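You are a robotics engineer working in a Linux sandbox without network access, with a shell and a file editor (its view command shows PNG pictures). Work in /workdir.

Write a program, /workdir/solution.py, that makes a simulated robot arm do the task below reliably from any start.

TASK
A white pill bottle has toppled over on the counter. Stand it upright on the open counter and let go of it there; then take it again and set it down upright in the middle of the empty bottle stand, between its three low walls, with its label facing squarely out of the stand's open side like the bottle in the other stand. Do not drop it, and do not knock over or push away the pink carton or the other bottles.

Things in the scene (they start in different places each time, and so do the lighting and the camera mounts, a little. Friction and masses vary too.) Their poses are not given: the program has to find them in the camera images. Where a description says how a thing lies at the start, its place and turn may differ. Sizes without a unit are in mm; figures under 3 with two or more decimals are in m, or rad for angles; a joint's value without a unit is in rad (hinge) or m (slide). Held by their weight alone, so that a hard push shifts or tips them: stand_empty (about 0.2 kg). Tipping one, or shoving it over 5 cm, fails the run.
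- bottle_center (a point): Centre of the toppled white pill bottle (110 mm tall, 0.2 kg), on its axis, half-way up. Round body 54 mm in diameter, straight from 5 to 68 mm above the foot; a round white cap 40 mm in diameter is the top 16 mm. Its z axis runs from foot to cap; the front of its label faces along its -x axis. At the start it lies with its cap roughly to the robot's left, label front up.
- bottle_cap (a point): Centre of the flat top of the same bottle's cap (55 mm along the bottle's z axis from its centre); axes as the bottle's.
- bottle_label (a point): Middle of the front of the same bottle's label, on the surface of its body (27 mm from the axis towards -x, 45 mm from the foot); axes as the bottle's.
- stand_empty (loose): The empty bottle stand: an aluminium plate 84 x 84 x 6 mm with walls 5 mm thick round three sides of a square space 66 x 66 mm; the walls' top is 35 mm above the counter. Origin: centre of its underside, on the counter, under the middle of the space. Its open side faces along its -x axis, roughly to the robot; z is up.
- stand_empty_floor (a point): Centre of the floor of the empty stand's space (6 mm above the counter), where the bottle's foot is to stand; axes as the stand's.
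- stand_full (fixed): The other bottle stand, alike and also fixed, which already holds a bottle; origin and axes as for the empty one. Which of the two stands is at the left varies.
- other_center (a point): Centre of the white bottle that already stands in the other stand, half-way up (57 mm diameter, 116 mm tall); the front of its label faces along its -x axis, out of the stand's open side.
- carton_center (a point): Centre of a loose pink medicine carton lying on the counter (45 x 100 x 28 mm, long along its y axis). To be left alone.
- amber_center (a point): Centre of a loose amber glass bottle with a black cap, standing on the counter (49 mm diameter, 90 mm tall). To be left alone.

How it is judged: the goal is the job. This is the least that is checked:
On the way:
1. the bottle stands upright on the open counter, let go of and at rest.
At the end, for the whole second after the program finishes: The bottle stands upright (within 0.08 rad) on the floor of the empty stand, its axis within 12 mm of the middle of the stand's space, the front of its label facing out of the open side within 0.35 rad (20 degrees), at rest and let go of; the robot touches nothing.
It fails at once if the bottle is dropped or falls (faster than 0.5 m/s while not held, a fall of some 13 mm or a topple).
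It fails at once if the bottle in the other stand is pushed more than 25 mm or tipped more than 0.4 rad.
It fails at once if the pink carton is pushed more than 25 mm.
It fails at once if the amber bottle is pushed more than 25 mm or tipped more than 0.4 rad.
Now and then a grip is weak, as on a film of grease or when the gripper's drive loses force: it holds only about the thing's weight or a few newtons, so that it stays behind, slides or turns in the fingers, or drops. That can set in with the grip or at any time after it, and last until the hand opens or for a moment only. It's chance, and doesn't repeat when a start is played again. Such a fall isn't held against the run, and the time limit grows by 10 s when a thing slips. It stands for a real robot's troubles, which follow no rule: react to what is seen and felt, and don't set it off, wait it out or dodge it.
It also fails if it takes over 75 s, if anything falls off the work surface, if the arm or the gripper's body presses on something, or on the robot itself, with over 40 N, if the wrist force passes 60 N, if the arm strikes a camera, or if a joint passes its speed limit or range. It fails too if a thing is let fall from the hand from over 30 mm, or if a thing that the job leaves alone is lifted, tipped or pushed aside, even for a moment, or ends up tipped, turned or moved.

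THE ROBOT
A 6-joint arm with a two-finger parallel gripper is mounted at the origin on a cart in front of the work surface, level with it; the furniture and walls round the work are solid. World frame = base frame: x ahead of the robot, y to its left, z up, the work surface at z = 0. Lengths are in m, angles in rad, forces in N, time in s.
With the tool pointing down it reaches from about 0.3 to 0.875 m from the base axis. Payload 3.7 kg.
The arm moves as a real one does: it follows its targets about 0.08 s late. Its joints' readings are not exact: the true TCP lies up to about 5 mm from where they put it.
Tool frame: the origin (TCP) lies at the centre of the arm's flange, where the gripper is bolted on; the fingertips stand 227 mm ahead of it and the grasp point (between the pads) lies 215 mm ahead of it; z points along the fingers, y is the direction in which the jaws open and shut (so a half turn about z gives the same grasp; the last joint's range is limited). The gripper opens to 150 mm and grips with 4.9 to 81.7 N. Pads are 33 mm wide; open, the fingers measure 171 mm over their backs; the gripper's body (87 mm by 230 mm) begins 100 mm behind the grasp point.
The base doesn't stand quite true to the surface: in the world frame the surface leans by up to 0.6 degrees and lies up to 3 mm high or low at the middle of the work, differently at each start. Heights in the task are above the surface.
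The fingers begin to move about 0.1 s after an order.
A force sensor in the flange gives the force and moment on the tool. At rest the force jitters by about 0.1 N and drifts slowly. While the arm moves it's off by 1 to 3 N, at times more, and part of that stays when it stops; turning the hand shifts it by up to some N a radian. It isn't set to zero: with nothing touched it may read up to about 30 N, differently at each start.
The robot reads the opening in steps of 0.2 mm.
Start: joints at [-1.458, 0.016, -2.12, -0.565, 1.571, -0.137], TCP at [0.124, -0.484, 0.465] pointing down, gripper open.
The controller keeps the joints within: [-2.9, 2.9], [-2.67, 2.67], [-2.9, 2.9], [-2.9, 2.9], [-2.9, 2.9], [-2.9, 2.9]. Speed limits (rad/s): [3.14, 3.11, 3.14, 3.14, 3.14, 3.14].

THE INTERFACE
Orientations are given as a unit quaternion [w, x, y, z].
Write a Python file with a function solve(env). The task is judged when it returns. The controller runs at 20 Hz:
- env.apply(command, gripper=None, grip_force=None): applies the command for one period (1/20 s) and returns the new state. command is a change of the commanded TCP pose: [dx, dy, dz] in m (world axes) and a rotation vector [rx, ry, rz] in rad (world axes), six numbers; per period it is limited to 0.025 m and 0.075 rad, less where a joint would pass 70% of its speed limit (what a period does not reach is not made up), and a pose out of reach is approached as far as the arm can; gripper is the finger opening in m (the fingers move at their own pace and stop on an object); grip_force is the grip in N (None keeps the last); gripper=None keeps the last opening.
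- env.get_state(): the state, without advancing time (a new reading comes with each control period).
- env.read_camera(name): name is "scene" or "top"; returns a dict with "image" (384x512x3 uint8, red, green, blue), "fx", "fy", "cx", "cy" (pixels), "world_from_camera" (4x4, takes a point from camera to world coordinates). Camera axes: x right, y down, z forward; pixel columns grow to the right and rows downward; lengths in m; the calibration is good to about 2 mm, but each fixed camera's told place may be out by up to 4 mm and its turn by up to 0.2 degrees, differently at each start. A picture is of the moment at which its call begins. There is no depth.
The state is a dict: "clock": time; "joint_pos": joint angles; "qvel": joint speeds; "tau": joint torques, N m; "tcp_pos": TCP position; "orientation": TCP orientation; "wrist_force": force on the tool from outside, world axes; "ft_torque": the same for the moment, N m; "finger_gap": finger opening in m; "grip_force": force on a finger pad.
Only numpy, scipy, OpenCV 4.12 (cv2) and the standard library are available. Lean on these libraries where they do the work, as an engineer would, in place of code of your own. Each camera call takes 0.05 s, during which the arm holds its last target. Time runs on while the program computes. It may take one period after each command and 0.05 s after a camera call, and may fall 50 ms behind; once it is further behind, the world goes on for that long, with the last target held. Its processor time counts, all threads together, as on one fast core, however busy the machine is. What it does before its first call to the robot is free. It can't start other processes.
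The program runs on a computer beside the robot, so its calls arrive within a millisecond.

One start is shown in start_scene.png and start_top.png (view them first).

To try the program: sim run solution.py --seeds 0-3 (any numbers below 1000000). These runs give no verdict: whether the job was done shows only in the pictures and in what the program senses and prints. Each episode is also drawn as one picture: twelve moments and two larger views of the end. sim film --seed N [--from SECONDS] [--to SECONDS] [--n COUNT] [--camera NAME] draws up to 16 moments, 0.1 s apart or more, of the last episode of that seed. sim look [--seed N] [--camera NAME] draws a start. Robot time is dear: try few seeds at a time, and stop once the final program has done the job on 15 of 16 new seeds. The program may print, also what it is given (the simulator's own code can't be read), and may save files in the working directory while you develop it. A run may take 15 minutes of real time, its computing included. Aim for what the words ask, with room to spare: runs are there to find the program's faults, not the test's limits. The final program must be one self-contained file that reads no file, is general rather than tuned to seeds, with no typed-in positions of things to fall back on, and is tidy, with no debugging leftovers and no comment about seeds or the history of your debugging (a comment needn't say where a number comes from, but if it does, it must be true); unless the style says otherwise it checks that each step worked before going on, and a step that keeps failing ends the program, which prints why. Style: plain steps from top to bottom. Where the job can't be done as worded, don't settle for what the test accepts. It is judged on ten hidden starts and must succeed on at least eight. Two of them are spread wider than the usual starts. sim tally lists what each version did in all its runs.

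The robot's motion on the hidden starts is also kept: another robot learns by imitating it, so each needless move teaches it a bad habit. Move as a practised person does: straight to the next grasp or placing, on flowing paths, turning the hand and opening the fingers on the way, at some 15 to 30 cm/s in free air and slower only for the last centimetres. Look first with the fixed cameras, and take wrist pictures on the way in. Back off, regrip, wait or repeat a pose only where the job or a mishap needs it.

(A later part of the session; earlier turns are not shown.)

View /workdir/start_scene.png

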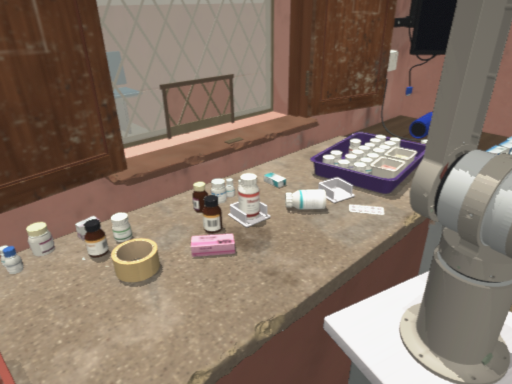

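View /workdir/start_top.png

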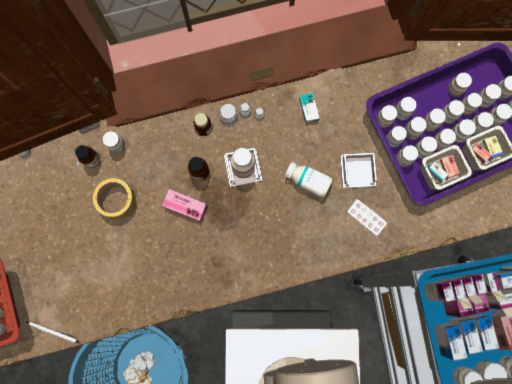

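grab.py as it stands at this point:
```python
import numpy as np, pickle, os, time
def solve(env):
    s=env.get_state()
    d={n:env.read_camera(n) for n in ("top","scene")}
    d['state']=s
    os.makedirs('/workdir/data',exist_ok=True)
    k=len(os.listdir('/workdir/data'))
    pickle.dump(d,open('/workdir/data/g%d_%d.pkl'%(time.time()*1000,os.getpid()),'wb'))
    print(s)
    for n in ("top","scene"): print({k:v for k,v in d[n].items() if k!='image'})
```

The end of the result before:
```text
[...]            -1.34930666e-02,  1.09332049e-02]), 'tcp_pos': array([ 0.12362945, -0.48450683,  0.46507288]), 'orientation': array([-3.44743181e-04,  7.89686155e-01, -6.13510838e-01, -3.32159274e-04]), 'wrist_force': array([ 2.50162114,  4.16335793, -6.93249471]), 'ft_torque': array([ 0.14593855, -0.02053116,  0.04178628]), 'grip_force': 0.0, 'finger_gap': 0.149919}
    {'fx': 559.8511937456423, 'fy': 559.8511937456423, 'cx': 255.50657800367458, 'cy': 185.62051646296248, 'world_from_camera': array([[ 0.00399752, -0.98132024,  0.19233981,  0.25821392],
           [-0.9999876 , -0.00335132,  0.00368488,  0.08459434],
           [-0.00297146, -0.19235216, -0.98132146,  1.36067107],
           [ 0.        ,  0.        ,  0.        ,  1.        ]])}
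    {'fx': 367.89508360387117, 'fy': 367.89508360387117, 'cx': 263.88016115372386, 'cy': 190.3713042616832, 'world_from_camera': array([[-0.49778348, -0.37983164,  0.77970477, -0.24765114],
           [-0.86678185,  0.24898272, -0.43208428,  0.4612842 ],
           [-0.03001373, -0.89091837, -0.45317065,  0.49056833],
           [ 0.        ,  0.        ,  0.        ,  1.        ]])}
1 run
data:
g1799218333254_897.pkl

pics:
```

```bash
cd /workdir; ls -la pics; for s in 1 2 3; do sim look --seed $s; done; sim look --seed 1 --camera top; sim look --seed 1 --camera wrist; ls -la pics
```

```text
total 8
drwxr-xr-x 2 agent agent 4096 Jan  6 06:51 .
drwxr-xr-x 4 agent agent 4096 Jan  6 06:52 ..
picture: /workdir/pics/look_1.png
picture: /workdir/pics/look_2.png
picture: /workdir/pics/look_3.png
picture: /workdir/pics/look_4.png
total 1008
drwxr-xr-x 2 agent agent   4096 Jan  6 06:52 .
drwxr-xr-x 4 agent agent   4096 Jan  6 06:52 ..
-rw-r--r-- 1 agent agent 234466 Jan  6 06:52 look_1.png
-rw-r--r-- 1 agent agent 240555 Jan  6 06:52 look_2.png
-rw-r--r-- 1 agent agent 234862 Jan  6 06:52 look_3.png
-rw-r--r-- 1 agent agent 305412 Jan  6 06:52 look_4.png
refused: cameras: scene, top
```

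```bash
cd /workdir; mv data/g*.pkl s0.pkl; for s in 1 2 3 4 5 6 7 8 9 10 11; do sim run grab.py --seeds $s >/dev/null; mv data/g*.pkl s$s.pkl; done; mv s*.pkl data/; 
cat > mont.py <<'E'
import pickle,cv2,numpy as np
for n in ("top","scene"):
    ims=[pickle.load(open(f'data/s{i}.pkl','rb'))[n]['image'] for i in range(12)]
    M=np.vstack([np.hstack(ims[r*3:r*3+3]) for r in range(4)])
    cv2.imwrite(f'm_{n}.png',M[...,::-1])
for i in range(12):
    d=pickle.load(open(f'data/s{i}.pkl','rb'))
    print(i,[ (np.round(d[n]['world_from_camera'][:3,3],3),round(d[n]['fx'])) for n in ('top','scene')])
E
python3 mont.py
```

View /workdir/m_top.png

View /workdir/m_scene.png

```text
0 [(array([0.258, 0.085, 1.361]), 560), (array([-0.248,  0.461,  0.491]), 368)]
1 [(array([0.271, 0.081, 1.357]), 560), (array([-0.228,  0.482,  0.496]), 368)]
2 [(array([0.242, 0.065, 1.381]), 560), (array([-0.253,  0.459,  0.497]), 368)]
3 [(array([0.247, 0.07 , 1.372]), 560), (array([-0.248,  0.472,  0.492]), 368)]
4 [(array([0.27 , 0.082, 1.357]), 560), (array([-0.233,  0.486,  0.517]), 368)]
5 [(array([0.236, 0.068, 1.381]), 560), (array([-0.242,  0.486,  0.491]), 368)]
6 [(array([0.254, 0.058, 1.386]), 560), (array([-0.227,  0.489,  0.52 ]), 368)]
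7 [(array([0.256, 0.08 , 1.352]), 560), (array([-0.263,  0.465,  0.485]), 368)]
8 [(array([0.239, 0.088, 1.372]), 560), (array([-0.262,  0.483,  0.509]), 368)]
9 [(array([0.241, 0.079, 1.379]), 560), (array([-0.247,  0.497,  0.49 ]), 368)]
10 [(array([0.258, 0.072, 1.388]), 560), (array([-0.258,  0.481,  0.493]), 368)]
11 [(array([0.233, 0.083, 1.348]), 560), (array([-0.262,  0.489,  0.501]), 368)]
```

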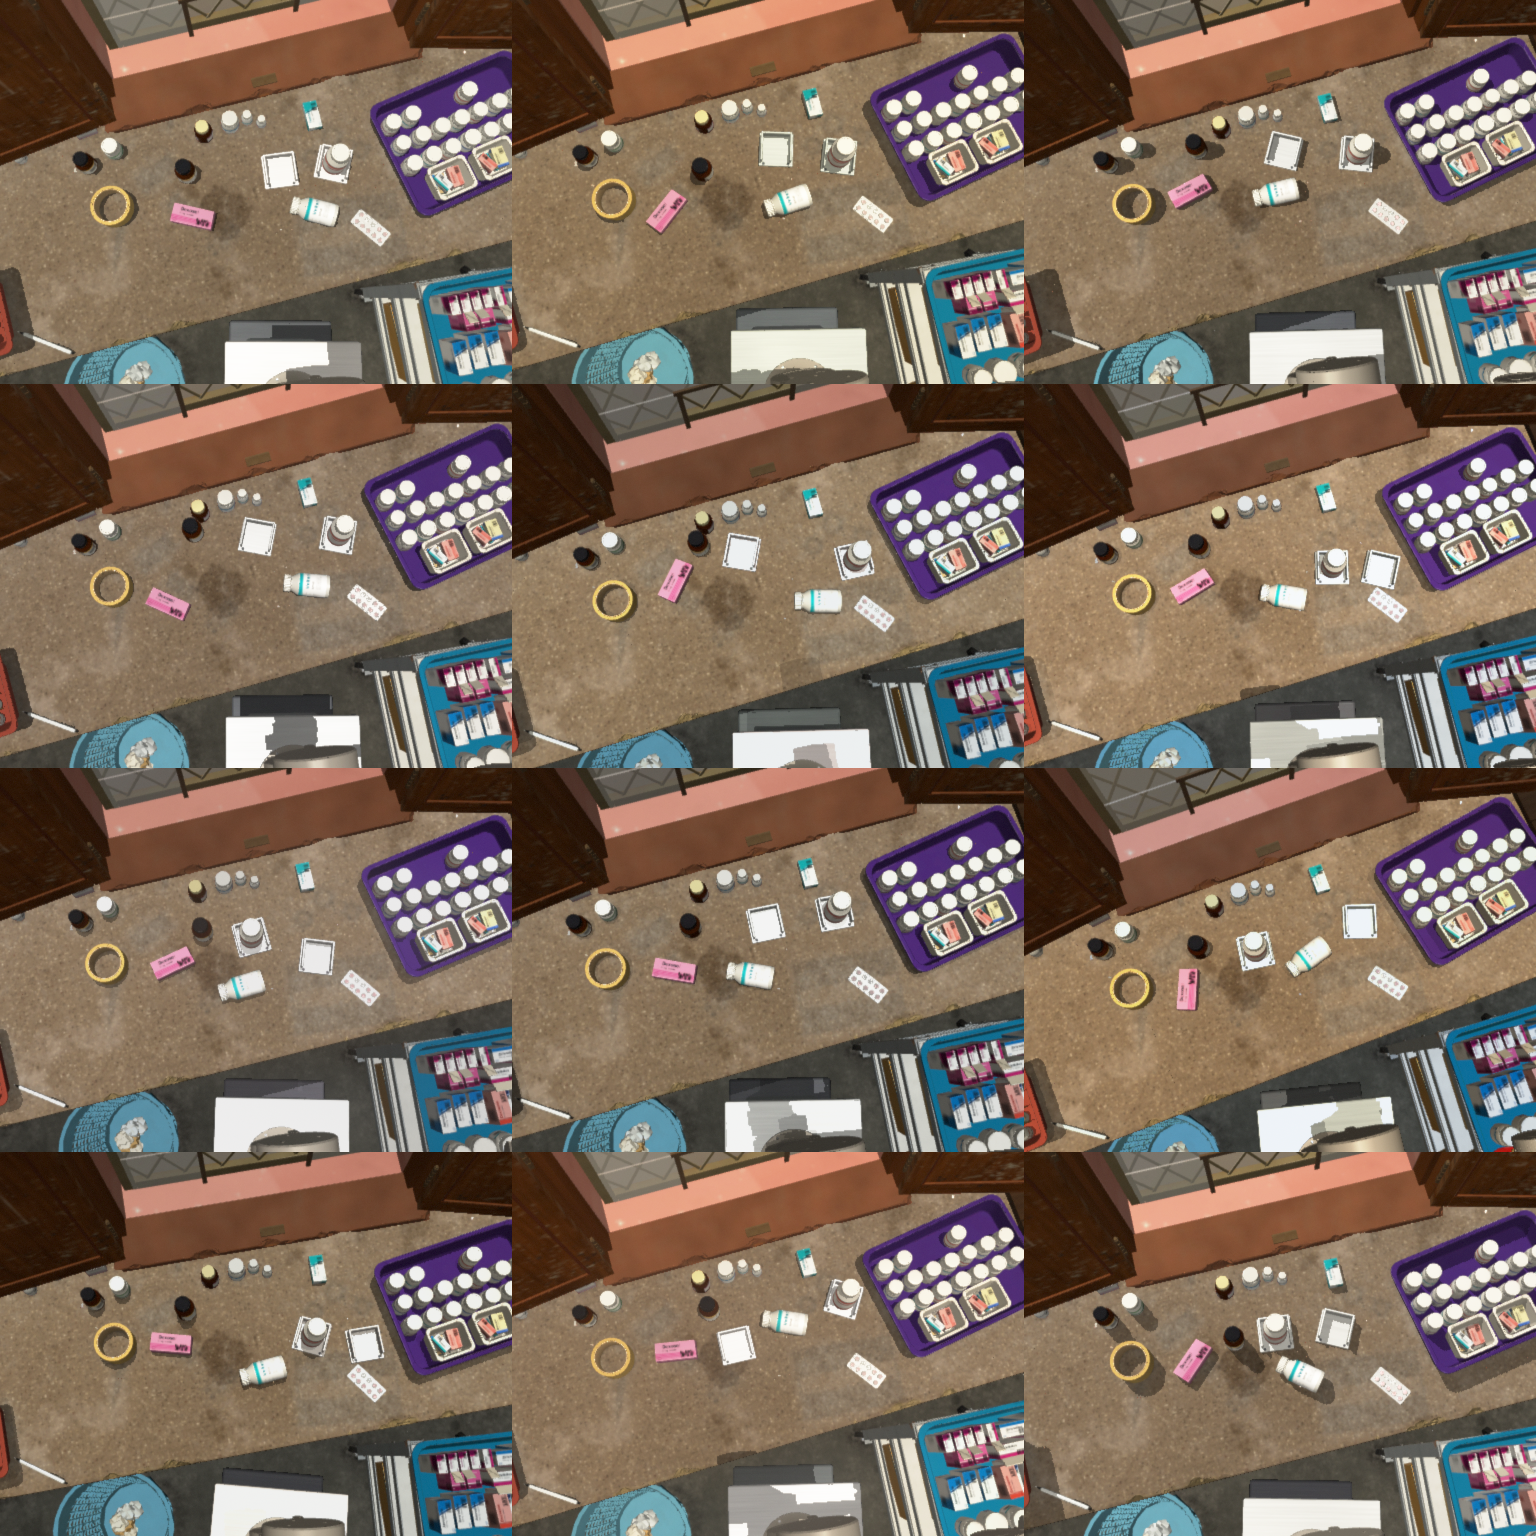

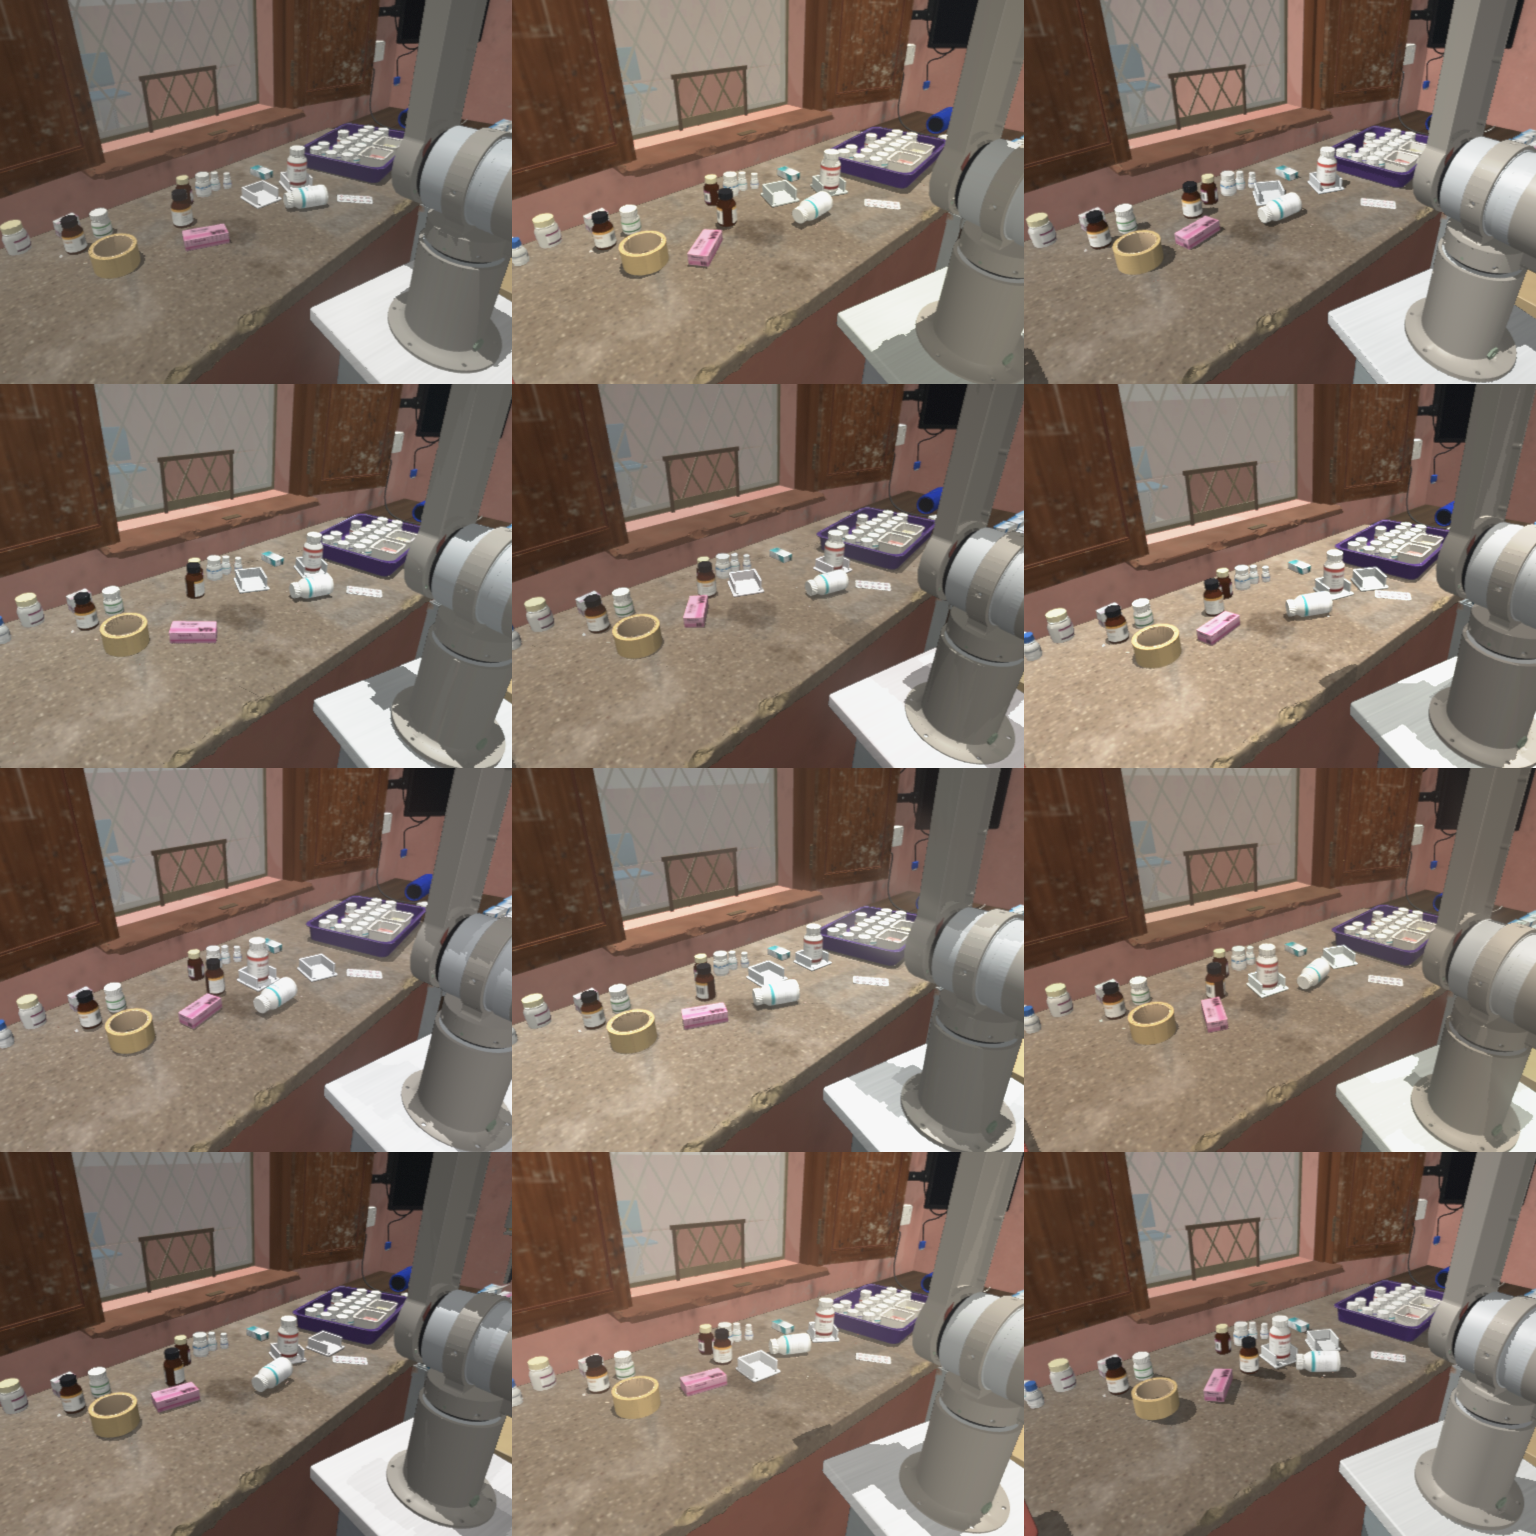

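```bash
cd /workdir; cat > z.py <<'E'
import pickle,cv2,numpy as np
def proj(c,P):
    T=np.linalg.inv(c['world_from_camera']);Q=P@T[:3,:3].T+T[:3,3]
    return np.stack([c['fx']*Q[...,0]/Q[...,2]+c['cx'],c['fy']*Q[...,1]/Q[...,2]+c['cy']],-1)
d=pickle.load(open('data/s0.pkl','rb'))
X,Y=np.meshgrid(np.arange(1.0,0,-.001),np.arange(.7,-.7,-.001),indexing='ij')
uv=proj(d['top'],np.stack([X,Y,0*X],-1)).astype('f4')
im=cv2.remap(d['top']['image'],uv[...,0],uv[...,1],cv2.INTER_CUBIC)[...,::-1].copy()
for i in range(0,1000,100): cv2.line(im,(0,i),(1400,i),(0,255,0),1); cv2.putText(im,'%.1f'%(1-i/1000),(0,i+14),0,.5,(0,255,255))
for i in range(0,1400,100): cv2.line(im,(i,0),(i,1000),(0,255,0),1); cv2.putText(im,'%.1f'%(.7-i/1000),(i,990),0,.5,(0,255,255))
cv2.imwrite('rect.png',im)
rows=[]
for i in (0,2,5,11):
    d=pickle.load(open(f'data/s{i}.pkl','rb'))
    rows.append(np.hstack([cv2.resize(d['top']['image'][130:235,225:385],None,fx=5,fy=5,interpolation=cv2.INTER_CUBIC),cv2.resize(d['scene']['image'][135:240,215:375],None,fx=5,fy=5,interpolation=cv2.INTER_CUBIC)]))
cv2.imwrite('zoom.png',np.vstack(rows)[...,::-1])
E
python3 z.py
```

View /workdir/rect.png

View /workdir/zoom.png

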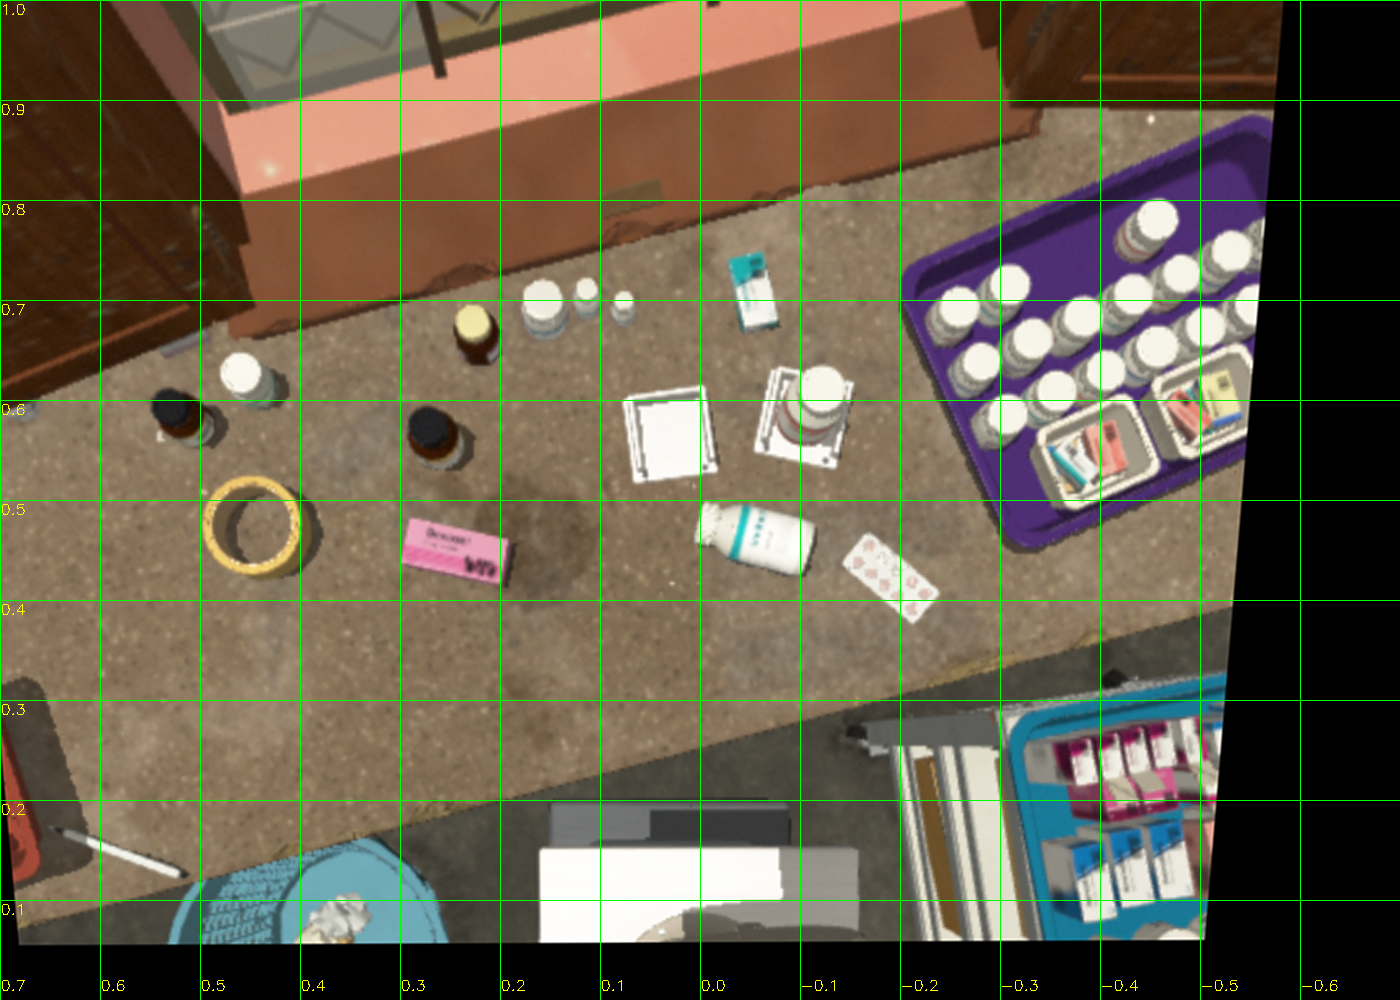

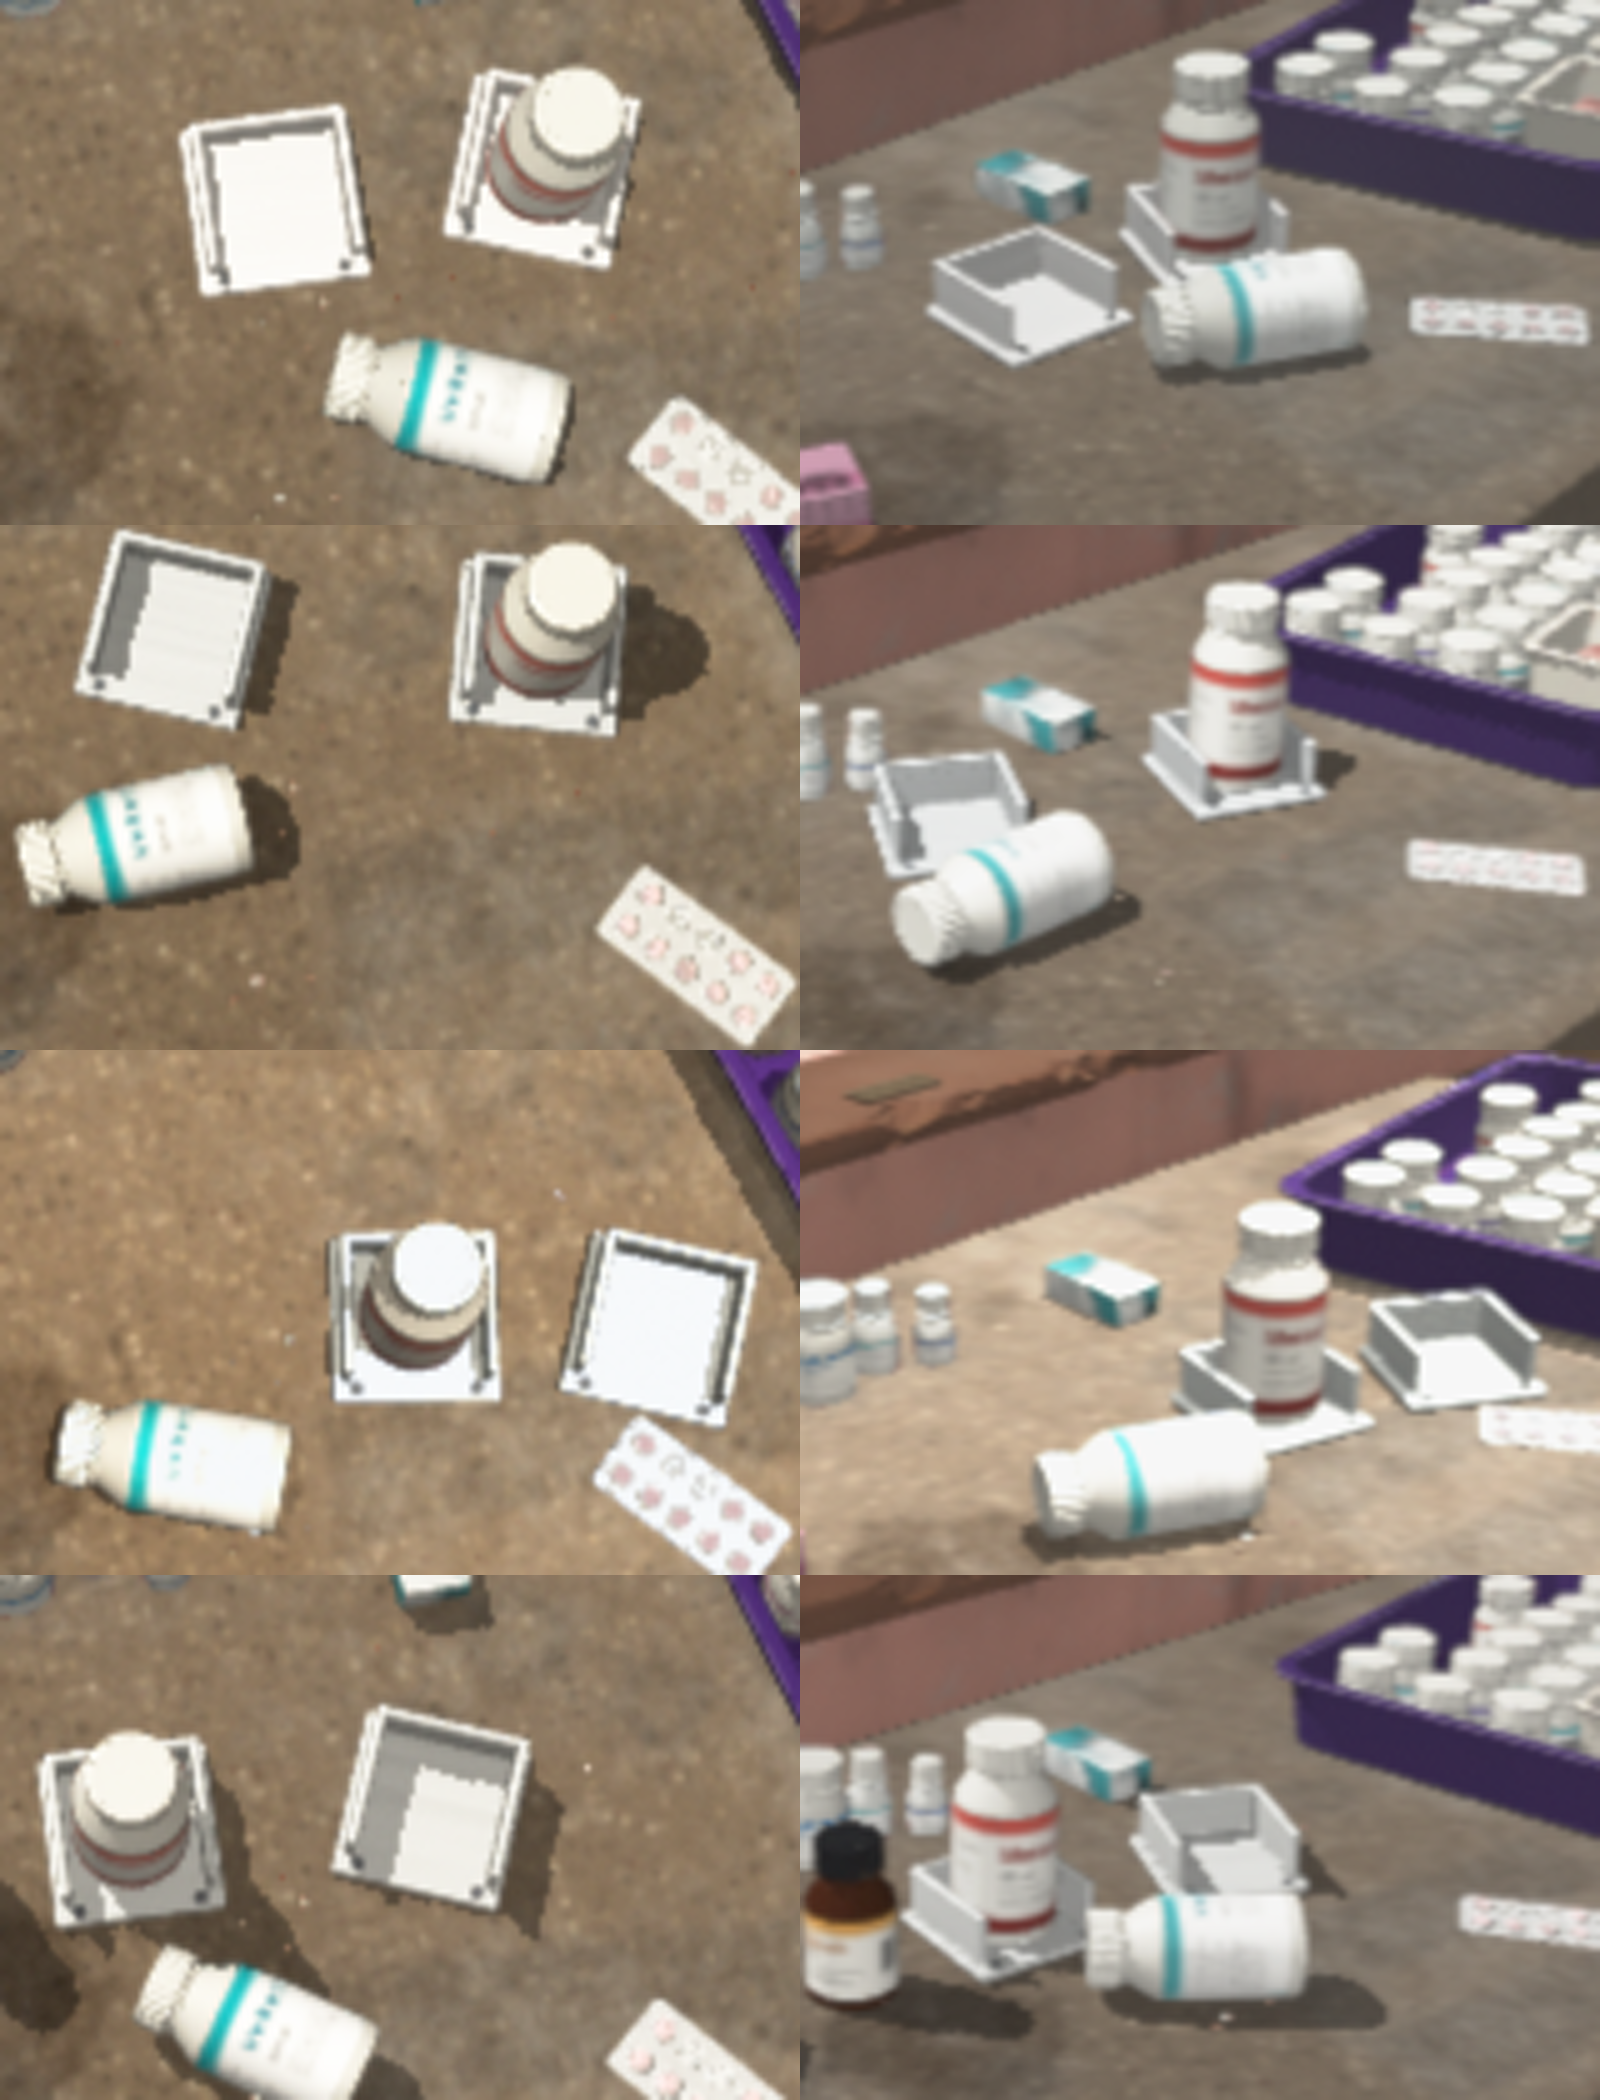

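```bash
cd /workdir; cat > probe.py <<'E'
import numpy as np, pickle
from scipy.spatial.transform import Rotation as R
def solve(env):
    s=env.get_state(); log=[]; pics=[]
    p=s['tcp_pos'].copy(); r=R.from_quat(s['orientation'],scalar_first=True)
    def frame(jaw,tilt):
        y=np.array([np.cos(jaw),np.sin(jaw),0]); z=np.array([0,0,-1.]); 
        return R.from_rotvec(y*tilt)*R.from_matrix(np.c_[np.cross(y,z),y,z])
    print(r.as_matrix())
    def go(g,r1,T,grip):
        nonlocal p,r
        g0=p+r.apply([0,0,.215]); r0=r; w=(r1*r0.inv()).as_rotvec(); n=int(T*20)
        for k in list(range(1,n+1))+[n]*6:
            u=k/n; u=u*u*(3-2*u)
            rk=R.from_rotvec(w*u)*r0; pk=g0+(np.array(g)-g0)*u-rk.apply([0,0,.215])
            s=env.apply(np.r_[pk-p,(rk*r.inv()).as_rotvec()],gripper=grip); p,r=pk,rk
            log.append((s,p,r.as_quat()))
        pics.append((s,env.read_camera('top'),env.read_camera('scene')))
        print(np.round(s['joint_pos'],2),np.round(s['tcp_pos']-p,5),s['finger_gap'],s['wrist_force'])
    go([.45,-.05,.17],frame(np.pi,0.7),3,.08)
    go([.42,.05,.15],frame(np.pi,-0.8),2.2,.08)
    go([.45,.05,.15],frame(np.pi+0.8,-0.8),1.5,.05)
    go([.45,.05,.16],frame(np.pi+1.0,0),1.5,.15)
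    pickle.dump((log,pics),open('/workdir/data/probe.pkl','wb'))
E
sim run probe.py --seeds 0; python3 -c "
import pickle,cv2,numpy as np
log,pics=pickle.load(open('data/probe.pkl','rb'))
cv2.imwrite('p.png',cv2.resize(np.vstack([np.hstack([t['image'],s['image']]) for _,t,s in pics]),None,fx=1.4,fy=1.4,interpolation=cv2.INTER_CUBIC)[...,::-1])"; ls pics
```

View /workdir/p.png

```text
seed 0: ran (11.1 s)
  peaks (forces smoothed over 0.04 s; joint_speed as a share of its limit): {'wrist_N': 0.59, 'joint_speed': 0.35}
  printed:
    [[ 2.47208683e-01 -9.68962258e-01 -1.01595803e-04]
     [-9.68961800e-01 -2.47208666e-01  9.52044463e-04]
     [-9.47610515e-04 -1.36911206e-04 -9.99999542e-01]]
    [ 0.12  0.22 -2.42 -0.97  0.88  1.72] [-3.9e-04  5.0e-05  4.3e-04] 0.08000399999999999 [  3.93206919   2.60058812 -10.05329658]
    [-0.48  0.12 -2.38 -0.49  2.26  0.93] [-1.1e-04  6.0e-05  4.9e-04] 0.08000399999999999 [ 3.47177982  2.72038249 -4.09213926]
    [-0.26  0.39 -1.77  0.14  1.93  0.38] [-5.0e-05 -0.0e+00  1.5e-04] 0.049914 [ 1.12803153  4.05790626 -4.27455892]
    [-0.04  0.1  -2.41 -0.94  1.57  0.53] [-0.0003   0.00014  0.00054] 0.149919 [-1.12674342  3.1619113  -7.51822244]
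seed 0 drawn, picture: /workdir/pics/film_13_0.png
1 run
film_13_0.png
look_1.png
look_2.png
look_3.png
look_4.png
```

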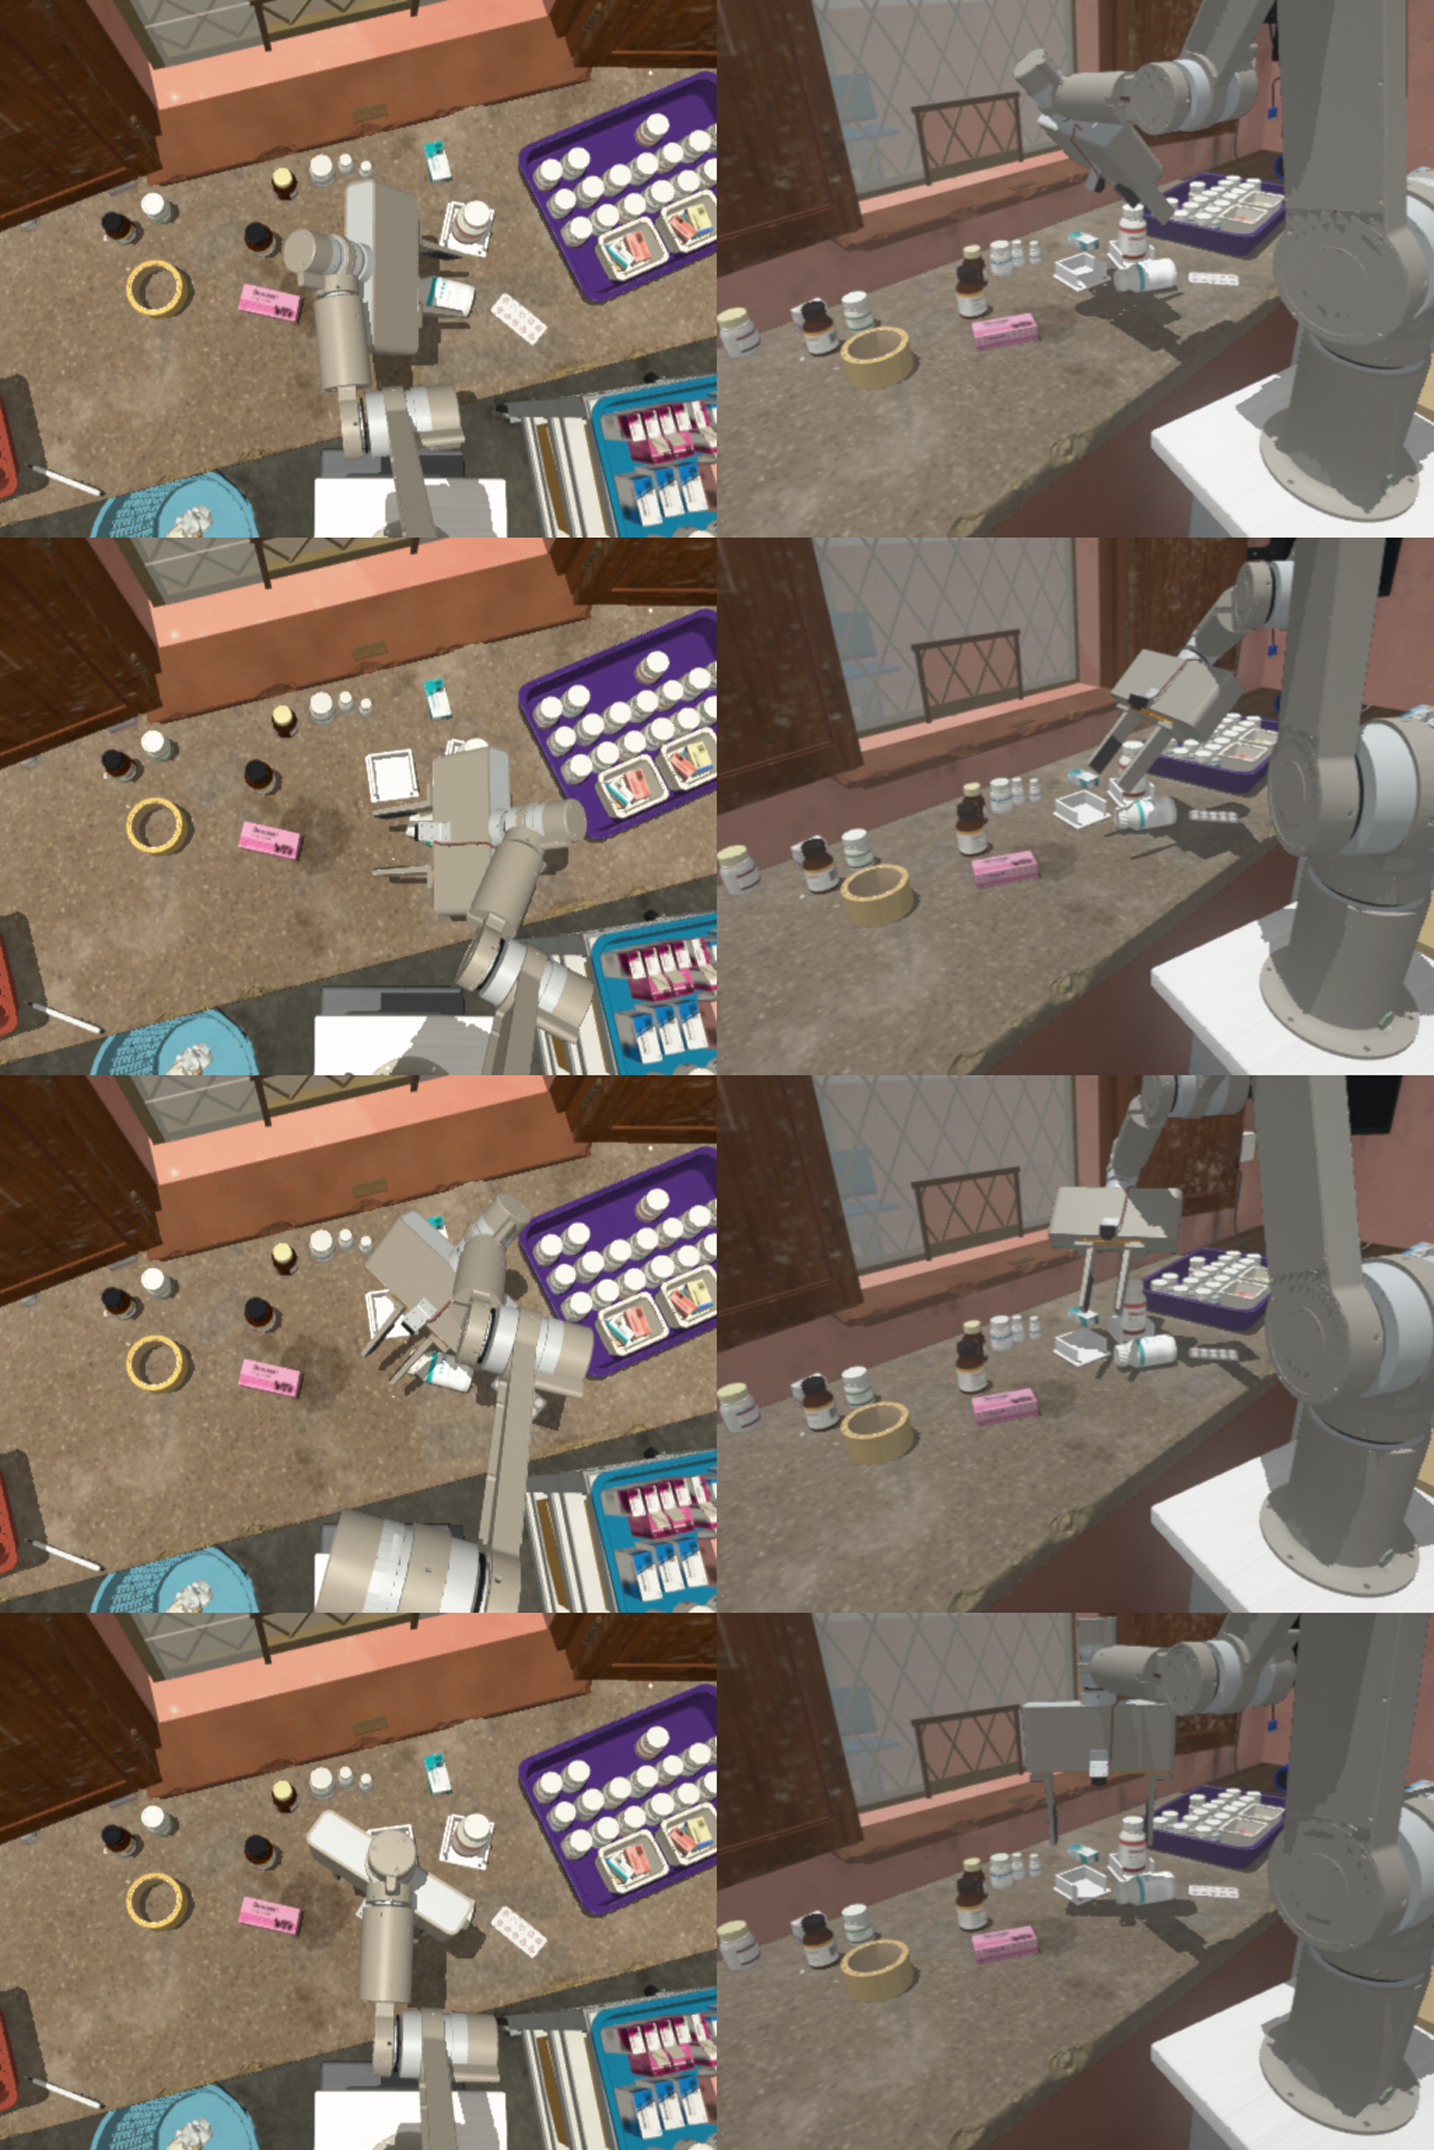

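```bash
cd /workdir; cat > kin.py <<'E'
import pickle,numpy as np
from scipy.spatial.transform import Rotation as R
from scipy.optimize import least_squares
np.set_printoptions(precision=4,suppress=True,linewidth=150)
log,pics=pickle.load(open('data/probe.pkl','rb'))
Q=np.array([l[0]['joint_pos'] for l in log]);P=np.array([l[0]['tcp_pos'] for l in log]);O=R.from_quat([l[0]['orientation'] for l in log],scalar_first=True)
ax=lambda a,t:R.from_rotvec(np.outer(t,np.eye(3)['xyz'.index(a)]))
import itertools
best=[]
for s2,s5,s6 in itertools.product((1,-1),repeat=3):
    R1=ax('z',Q[:,0]);R2=R1*ax('y',s2*Q[:,1]);R3=R2*ax('y',-s2*Q[:,2]);R4=R3*ax('y',s2*Q[:,3]);R5=R4*ax('z',s5*Q[:,4]);R6=R5*ax('y',s6*Q[:,5])
    E=R6.inv()*O; e=(E*E.mean().inv()).magnitude().max()
    print(s2,s5,s6,e)
    if e<.02:
        print(E.mean().as_matrix())
        A=np.stack([np.tile([0,0,1.],(len(Q),1)),R1.apply([1,0,0]),R1.apply([0,1,0]),R2.apply([0,0,1]),R2.apply([1,0,0]),R3.apply([0,0,1]),R3.apply([1,0,0]),R4.apply([0,0,1]),R4.apply([1,0,0]),R5.apply([0,1,0]),R5.apply([1,0,0])],-1).reshape(-1,11)
        x,*_=np.linalg.lstsq(A,P.ravel(),rcond=None);print(x,np.abs(A@x-P.ravel()).max())
for l in log[::4]: print(round(l[0]['clock'],2),l[0]['wrist_force'],l[0]['ft_torque'],l[0]['tcp_pos']-l[1],round(l[0]['finger_gap'],4))
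E
python3 kin.py
```

View /workdir/pics/film_13_0.png

```text
1 1 1 1.8783205853652278
1 1 -1 1.2400251882920641e-15
[[-0. -1. -0.]
 [ 0.  0. -1.]
 [ 1. -0.  0.]]
[ 0.2746 -0.      0.0682  0.4156  0.      0.3268  0.      0.2126  0.     -0.0499  0.    ] 8.881784197001252e-16
1 -1 1 1.349337110312945
1 -1 -1 2.5556492903193537
-1 1 1 1.652888919714176
-1 1 -1 2.4329404830564814
-1 -1 1 2.3185259135604417
-1 -1 -1 1.1308817861091076
0.05 [ 2.4875  4.1357 -6.9359] [ 0.1428 -0.0195  0.0353] [-0.0003 -0.0005  0.0001] 0.1499
0.25 [ 1.8135  3.4069 -7.3293] [0.0977 0.0286 0.0396] [-0.0034 -0.0064  0.0011] 0.1308
0.45 [ 2.0182  3.5591 -6.9538] [0.1486 0.032  0.0404] [-0.0056 -0.0104  0.0017] 0.0958
0.65 [ 1.9441  4.6    -6.7842] [0.2252 0.0229 0.041 ] [-0.0077 -0.0143  0.0025] 0.0804
0.85 [ 2.7391  2.909  -7.2645] [0.2634 0.0014 0.0604] [-0.0095 -0.0173  0.0033] 0.08
1.05 [ 2.2917  3.7916 -7.9845] [0.3611 0.0141 0.0645] [-0.011  -0.0196  0.0041] 0.08
1.25 [ 2.1111  3.3065 -8.1177] [0.4434 0.0435 0.0634] [-0.0121 -0.0211  0.0049] 0.08
1.45 [ 2.5293  2.7153 -8.5569] [0.5548 0.0531 0.0754] [-0.013  -0.0215  0.0062] 0.08
1.65 [ 3.4973  4.5756 -8.566 ] [0.6784 0.017  0.0823] [-0.0132 -0.0215  0.0063] 0.08
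1.85 [ 3.5228  3.2746 -9.4395] [0.7562 0.0298 0.0744] [-0.0131 -0.0205  0.0058] 0.08
2.05 [ 4.1719  3.1665 -9.1435] [0.8144 0.0141 0.1003] [-0.0125 -0.0187  0.006 ] 0.08
2.25 [ 3.1322  3.1165 -8.6494] [0.8951 0.0403 0.0794] [-0.0112 -0.0163  0.0058] 0.08
2.45 [ 3.1055  3.7891 -9.7369] [0.9568 0.0208 0.1057] [-0.0094 -0.0131  0.0054] 0.08
2.65 [ 3.7771  2.8725 -9.8819] [1.0329 0.0254 0.1135] [-0.007  -0.0092  0.0044] 0.08
2.85 [ 3.3463  2.1547 -9.5606] [1.0487 0.0121 0.1059] [-0.0041 -0.0046  0.003 ] 0.08
3.05 [  4.1079   2.9877 -10.0592] [1.0632 0.0036 0.1324] [-0.0006 -0.0001  0.0009] 0.08
3.25 [ 4.0039  2.4631 -9.8824] [1.0207 0.0179 0.1098] [-0.0004  0.0001  0.0004] 0.08
3.55 [  3.365    2.8036 -10.3252] [1.0529 0.0169 0.1126] [ 0.0003  0.0017 -0.0021] 0.08
3.75 [  3.2793   3.1082 -10.4557] [0.9681 0.0201 0.1101] [ 0.0011  0.0044 -0.0045] 0.08
3.95 [ 3.0968  3.361  -9.3409] [0.8289 0.0088 0.0786] [ 0.0015  0.0071 -0.0052] 0.08
4.15 [ 3.4994  3.6886 -8.4586] [ 0.6419 -0.0204  0.0922] [ 0.0018  0.0096 -0.0036] 0.08
4.35 [ 3.2511  2.7606 -8.7908] [ 0.3861 -0.0126  0.0515] [ 0.002   0.0113 -0.0007] 0.08
4.55 [ 3.9261  4.5334 -7.3352] [ 0.1266 -0.0426  0.0577] [0.002  0.0117 0.0028] 0.08
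4.75 [ 3.1782  2.6919 -5.9353] [-0.1749 -0.0212  0.0022] [0.0014 0.0108 0.0054] 0.08
4.95 [ 3.6366  3.5705 -5.6594] [-0.4145 -0.0342 -0.013 ] [0.001  0.0087 0.0083] 0.08
5.15 [ 1.921   2.6923 -5.2583] [-0.6137 -0.0242 -0.0306] [0.0008 0.006  0.0085] 0.08
5.35 [ 3.3694  3.3258 -3.7886] [-0.7295 -0.0367 -0.0323] [0.0005 0.0033 0.0067] 0.08
5.55 [ 3.5057  2.9025 -3.7986] [-0.8354 -0.0306 -0.0409] [0.0001 0.0009 0.0031] 0.08
5.75 [ 3.5579  2.55   -4.1721] [-0.8274 -0.0394 -0.0662] [-0.0001  0.      0.0006] 0.08
6.05 [ 3.3299  2.7394 -4.0421] [-0.8083 -0.0333 -0.0249] [-0.0005  0.      0.0005] 0.08
6.25 [ 2.7136  2.8145 -4.2707] [-0.8341 -0.0471 -0.0478] [-0.006  -0.0004  0.0001] 0.0609
6.45 [ 2.353   3.5576 -4.0684] [-0.7994 -0.1139 -0.0249] [-0.0093 -0.0014  0.0004] 0.0501
6.65 [ 2.568   3.3043 -4.2842] [-0.7799 -0.2221 -0.056 ] [-0.0109 -0.003   0.0006] 0.0501
6.85 [ 2.2697  3.652  -3.8496] [-0.745  -0.3687 -0.0286] [-0.0105 -0.0046  0.0007] 0.0499
7.05 [ 0.9551  3.059  -3.6446] [-0.6733 -0.4669 -0.0452] [-0.0086 -0.0052  0.0006] 0.0499
7.25 [ 0.8422  3.5262 -5.2133] [-0.6342 -0.6085 -0.0687] [-0.0055 -0.0043  0.0005] 0.0499
7.45 [ 0.8298  3.2347 -4.4751] [-0.5909 -0.6426 -0.0596] [-0.0017 -0.0017  0.0003] 0.0499
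7.65 [ 0.867   3.7225 -4.1267] [-0.5587 -0.6355 -0.0459] [-0.      0.      0.0002] 0.0499
7.95 [ 1.0464  4.056  -4.2163] [-0.5509 -0.6526 -0.0606] [ 0.0002 -0.0003 -0.0003] 0.0499
8.15 [ 0.3564  3.5617 -4.3013] [-0.5663 -0.6389 -0.0426] [ 0.0031 -0.004  -0.0051] 0.0692
8.35 [-0.3046  2.6303 -4.0407] [-0.4935 -0.5644 -0.0195] [ 0.0056 -0.0066 -0.0071] 0.1043
8.55 [-0.3331  3.967  -5.2335] [-0.3398 -0.4454 -0.0236] [ 0.0078 -0.0083 -0.0069] 0.1397
8.75 [ 0.1742  4.2717 -5.9201] [-0.2182 -0.3144  0.0016] [ 0.0089 -0.0086 -0.005 ] 0.1499
8.95 [-2.2596  3.1041 -6.4172] [-0.1291 -0.1468  0.0162] [ 0.0084 -0.0076 -0.0027] 0.1499
9.15 [-0.7675  4.1629 -6.7179] [ 0.0153 -0.014   0.0173] [ 0.0061 -0.0052 -0.001 ] 0.1499
9.35 [-0.425   4.0075 -7.47  ] [0.0778 0.0847 0.025 ] [ 0.0019 -0.0018 -0.0004] 0.1499
9.55 [-0.8794  3.4535 -7.7135] [0.0588 0.0859 0.0254] [-0.0004  0.0002  0.0006] 0.1499
```

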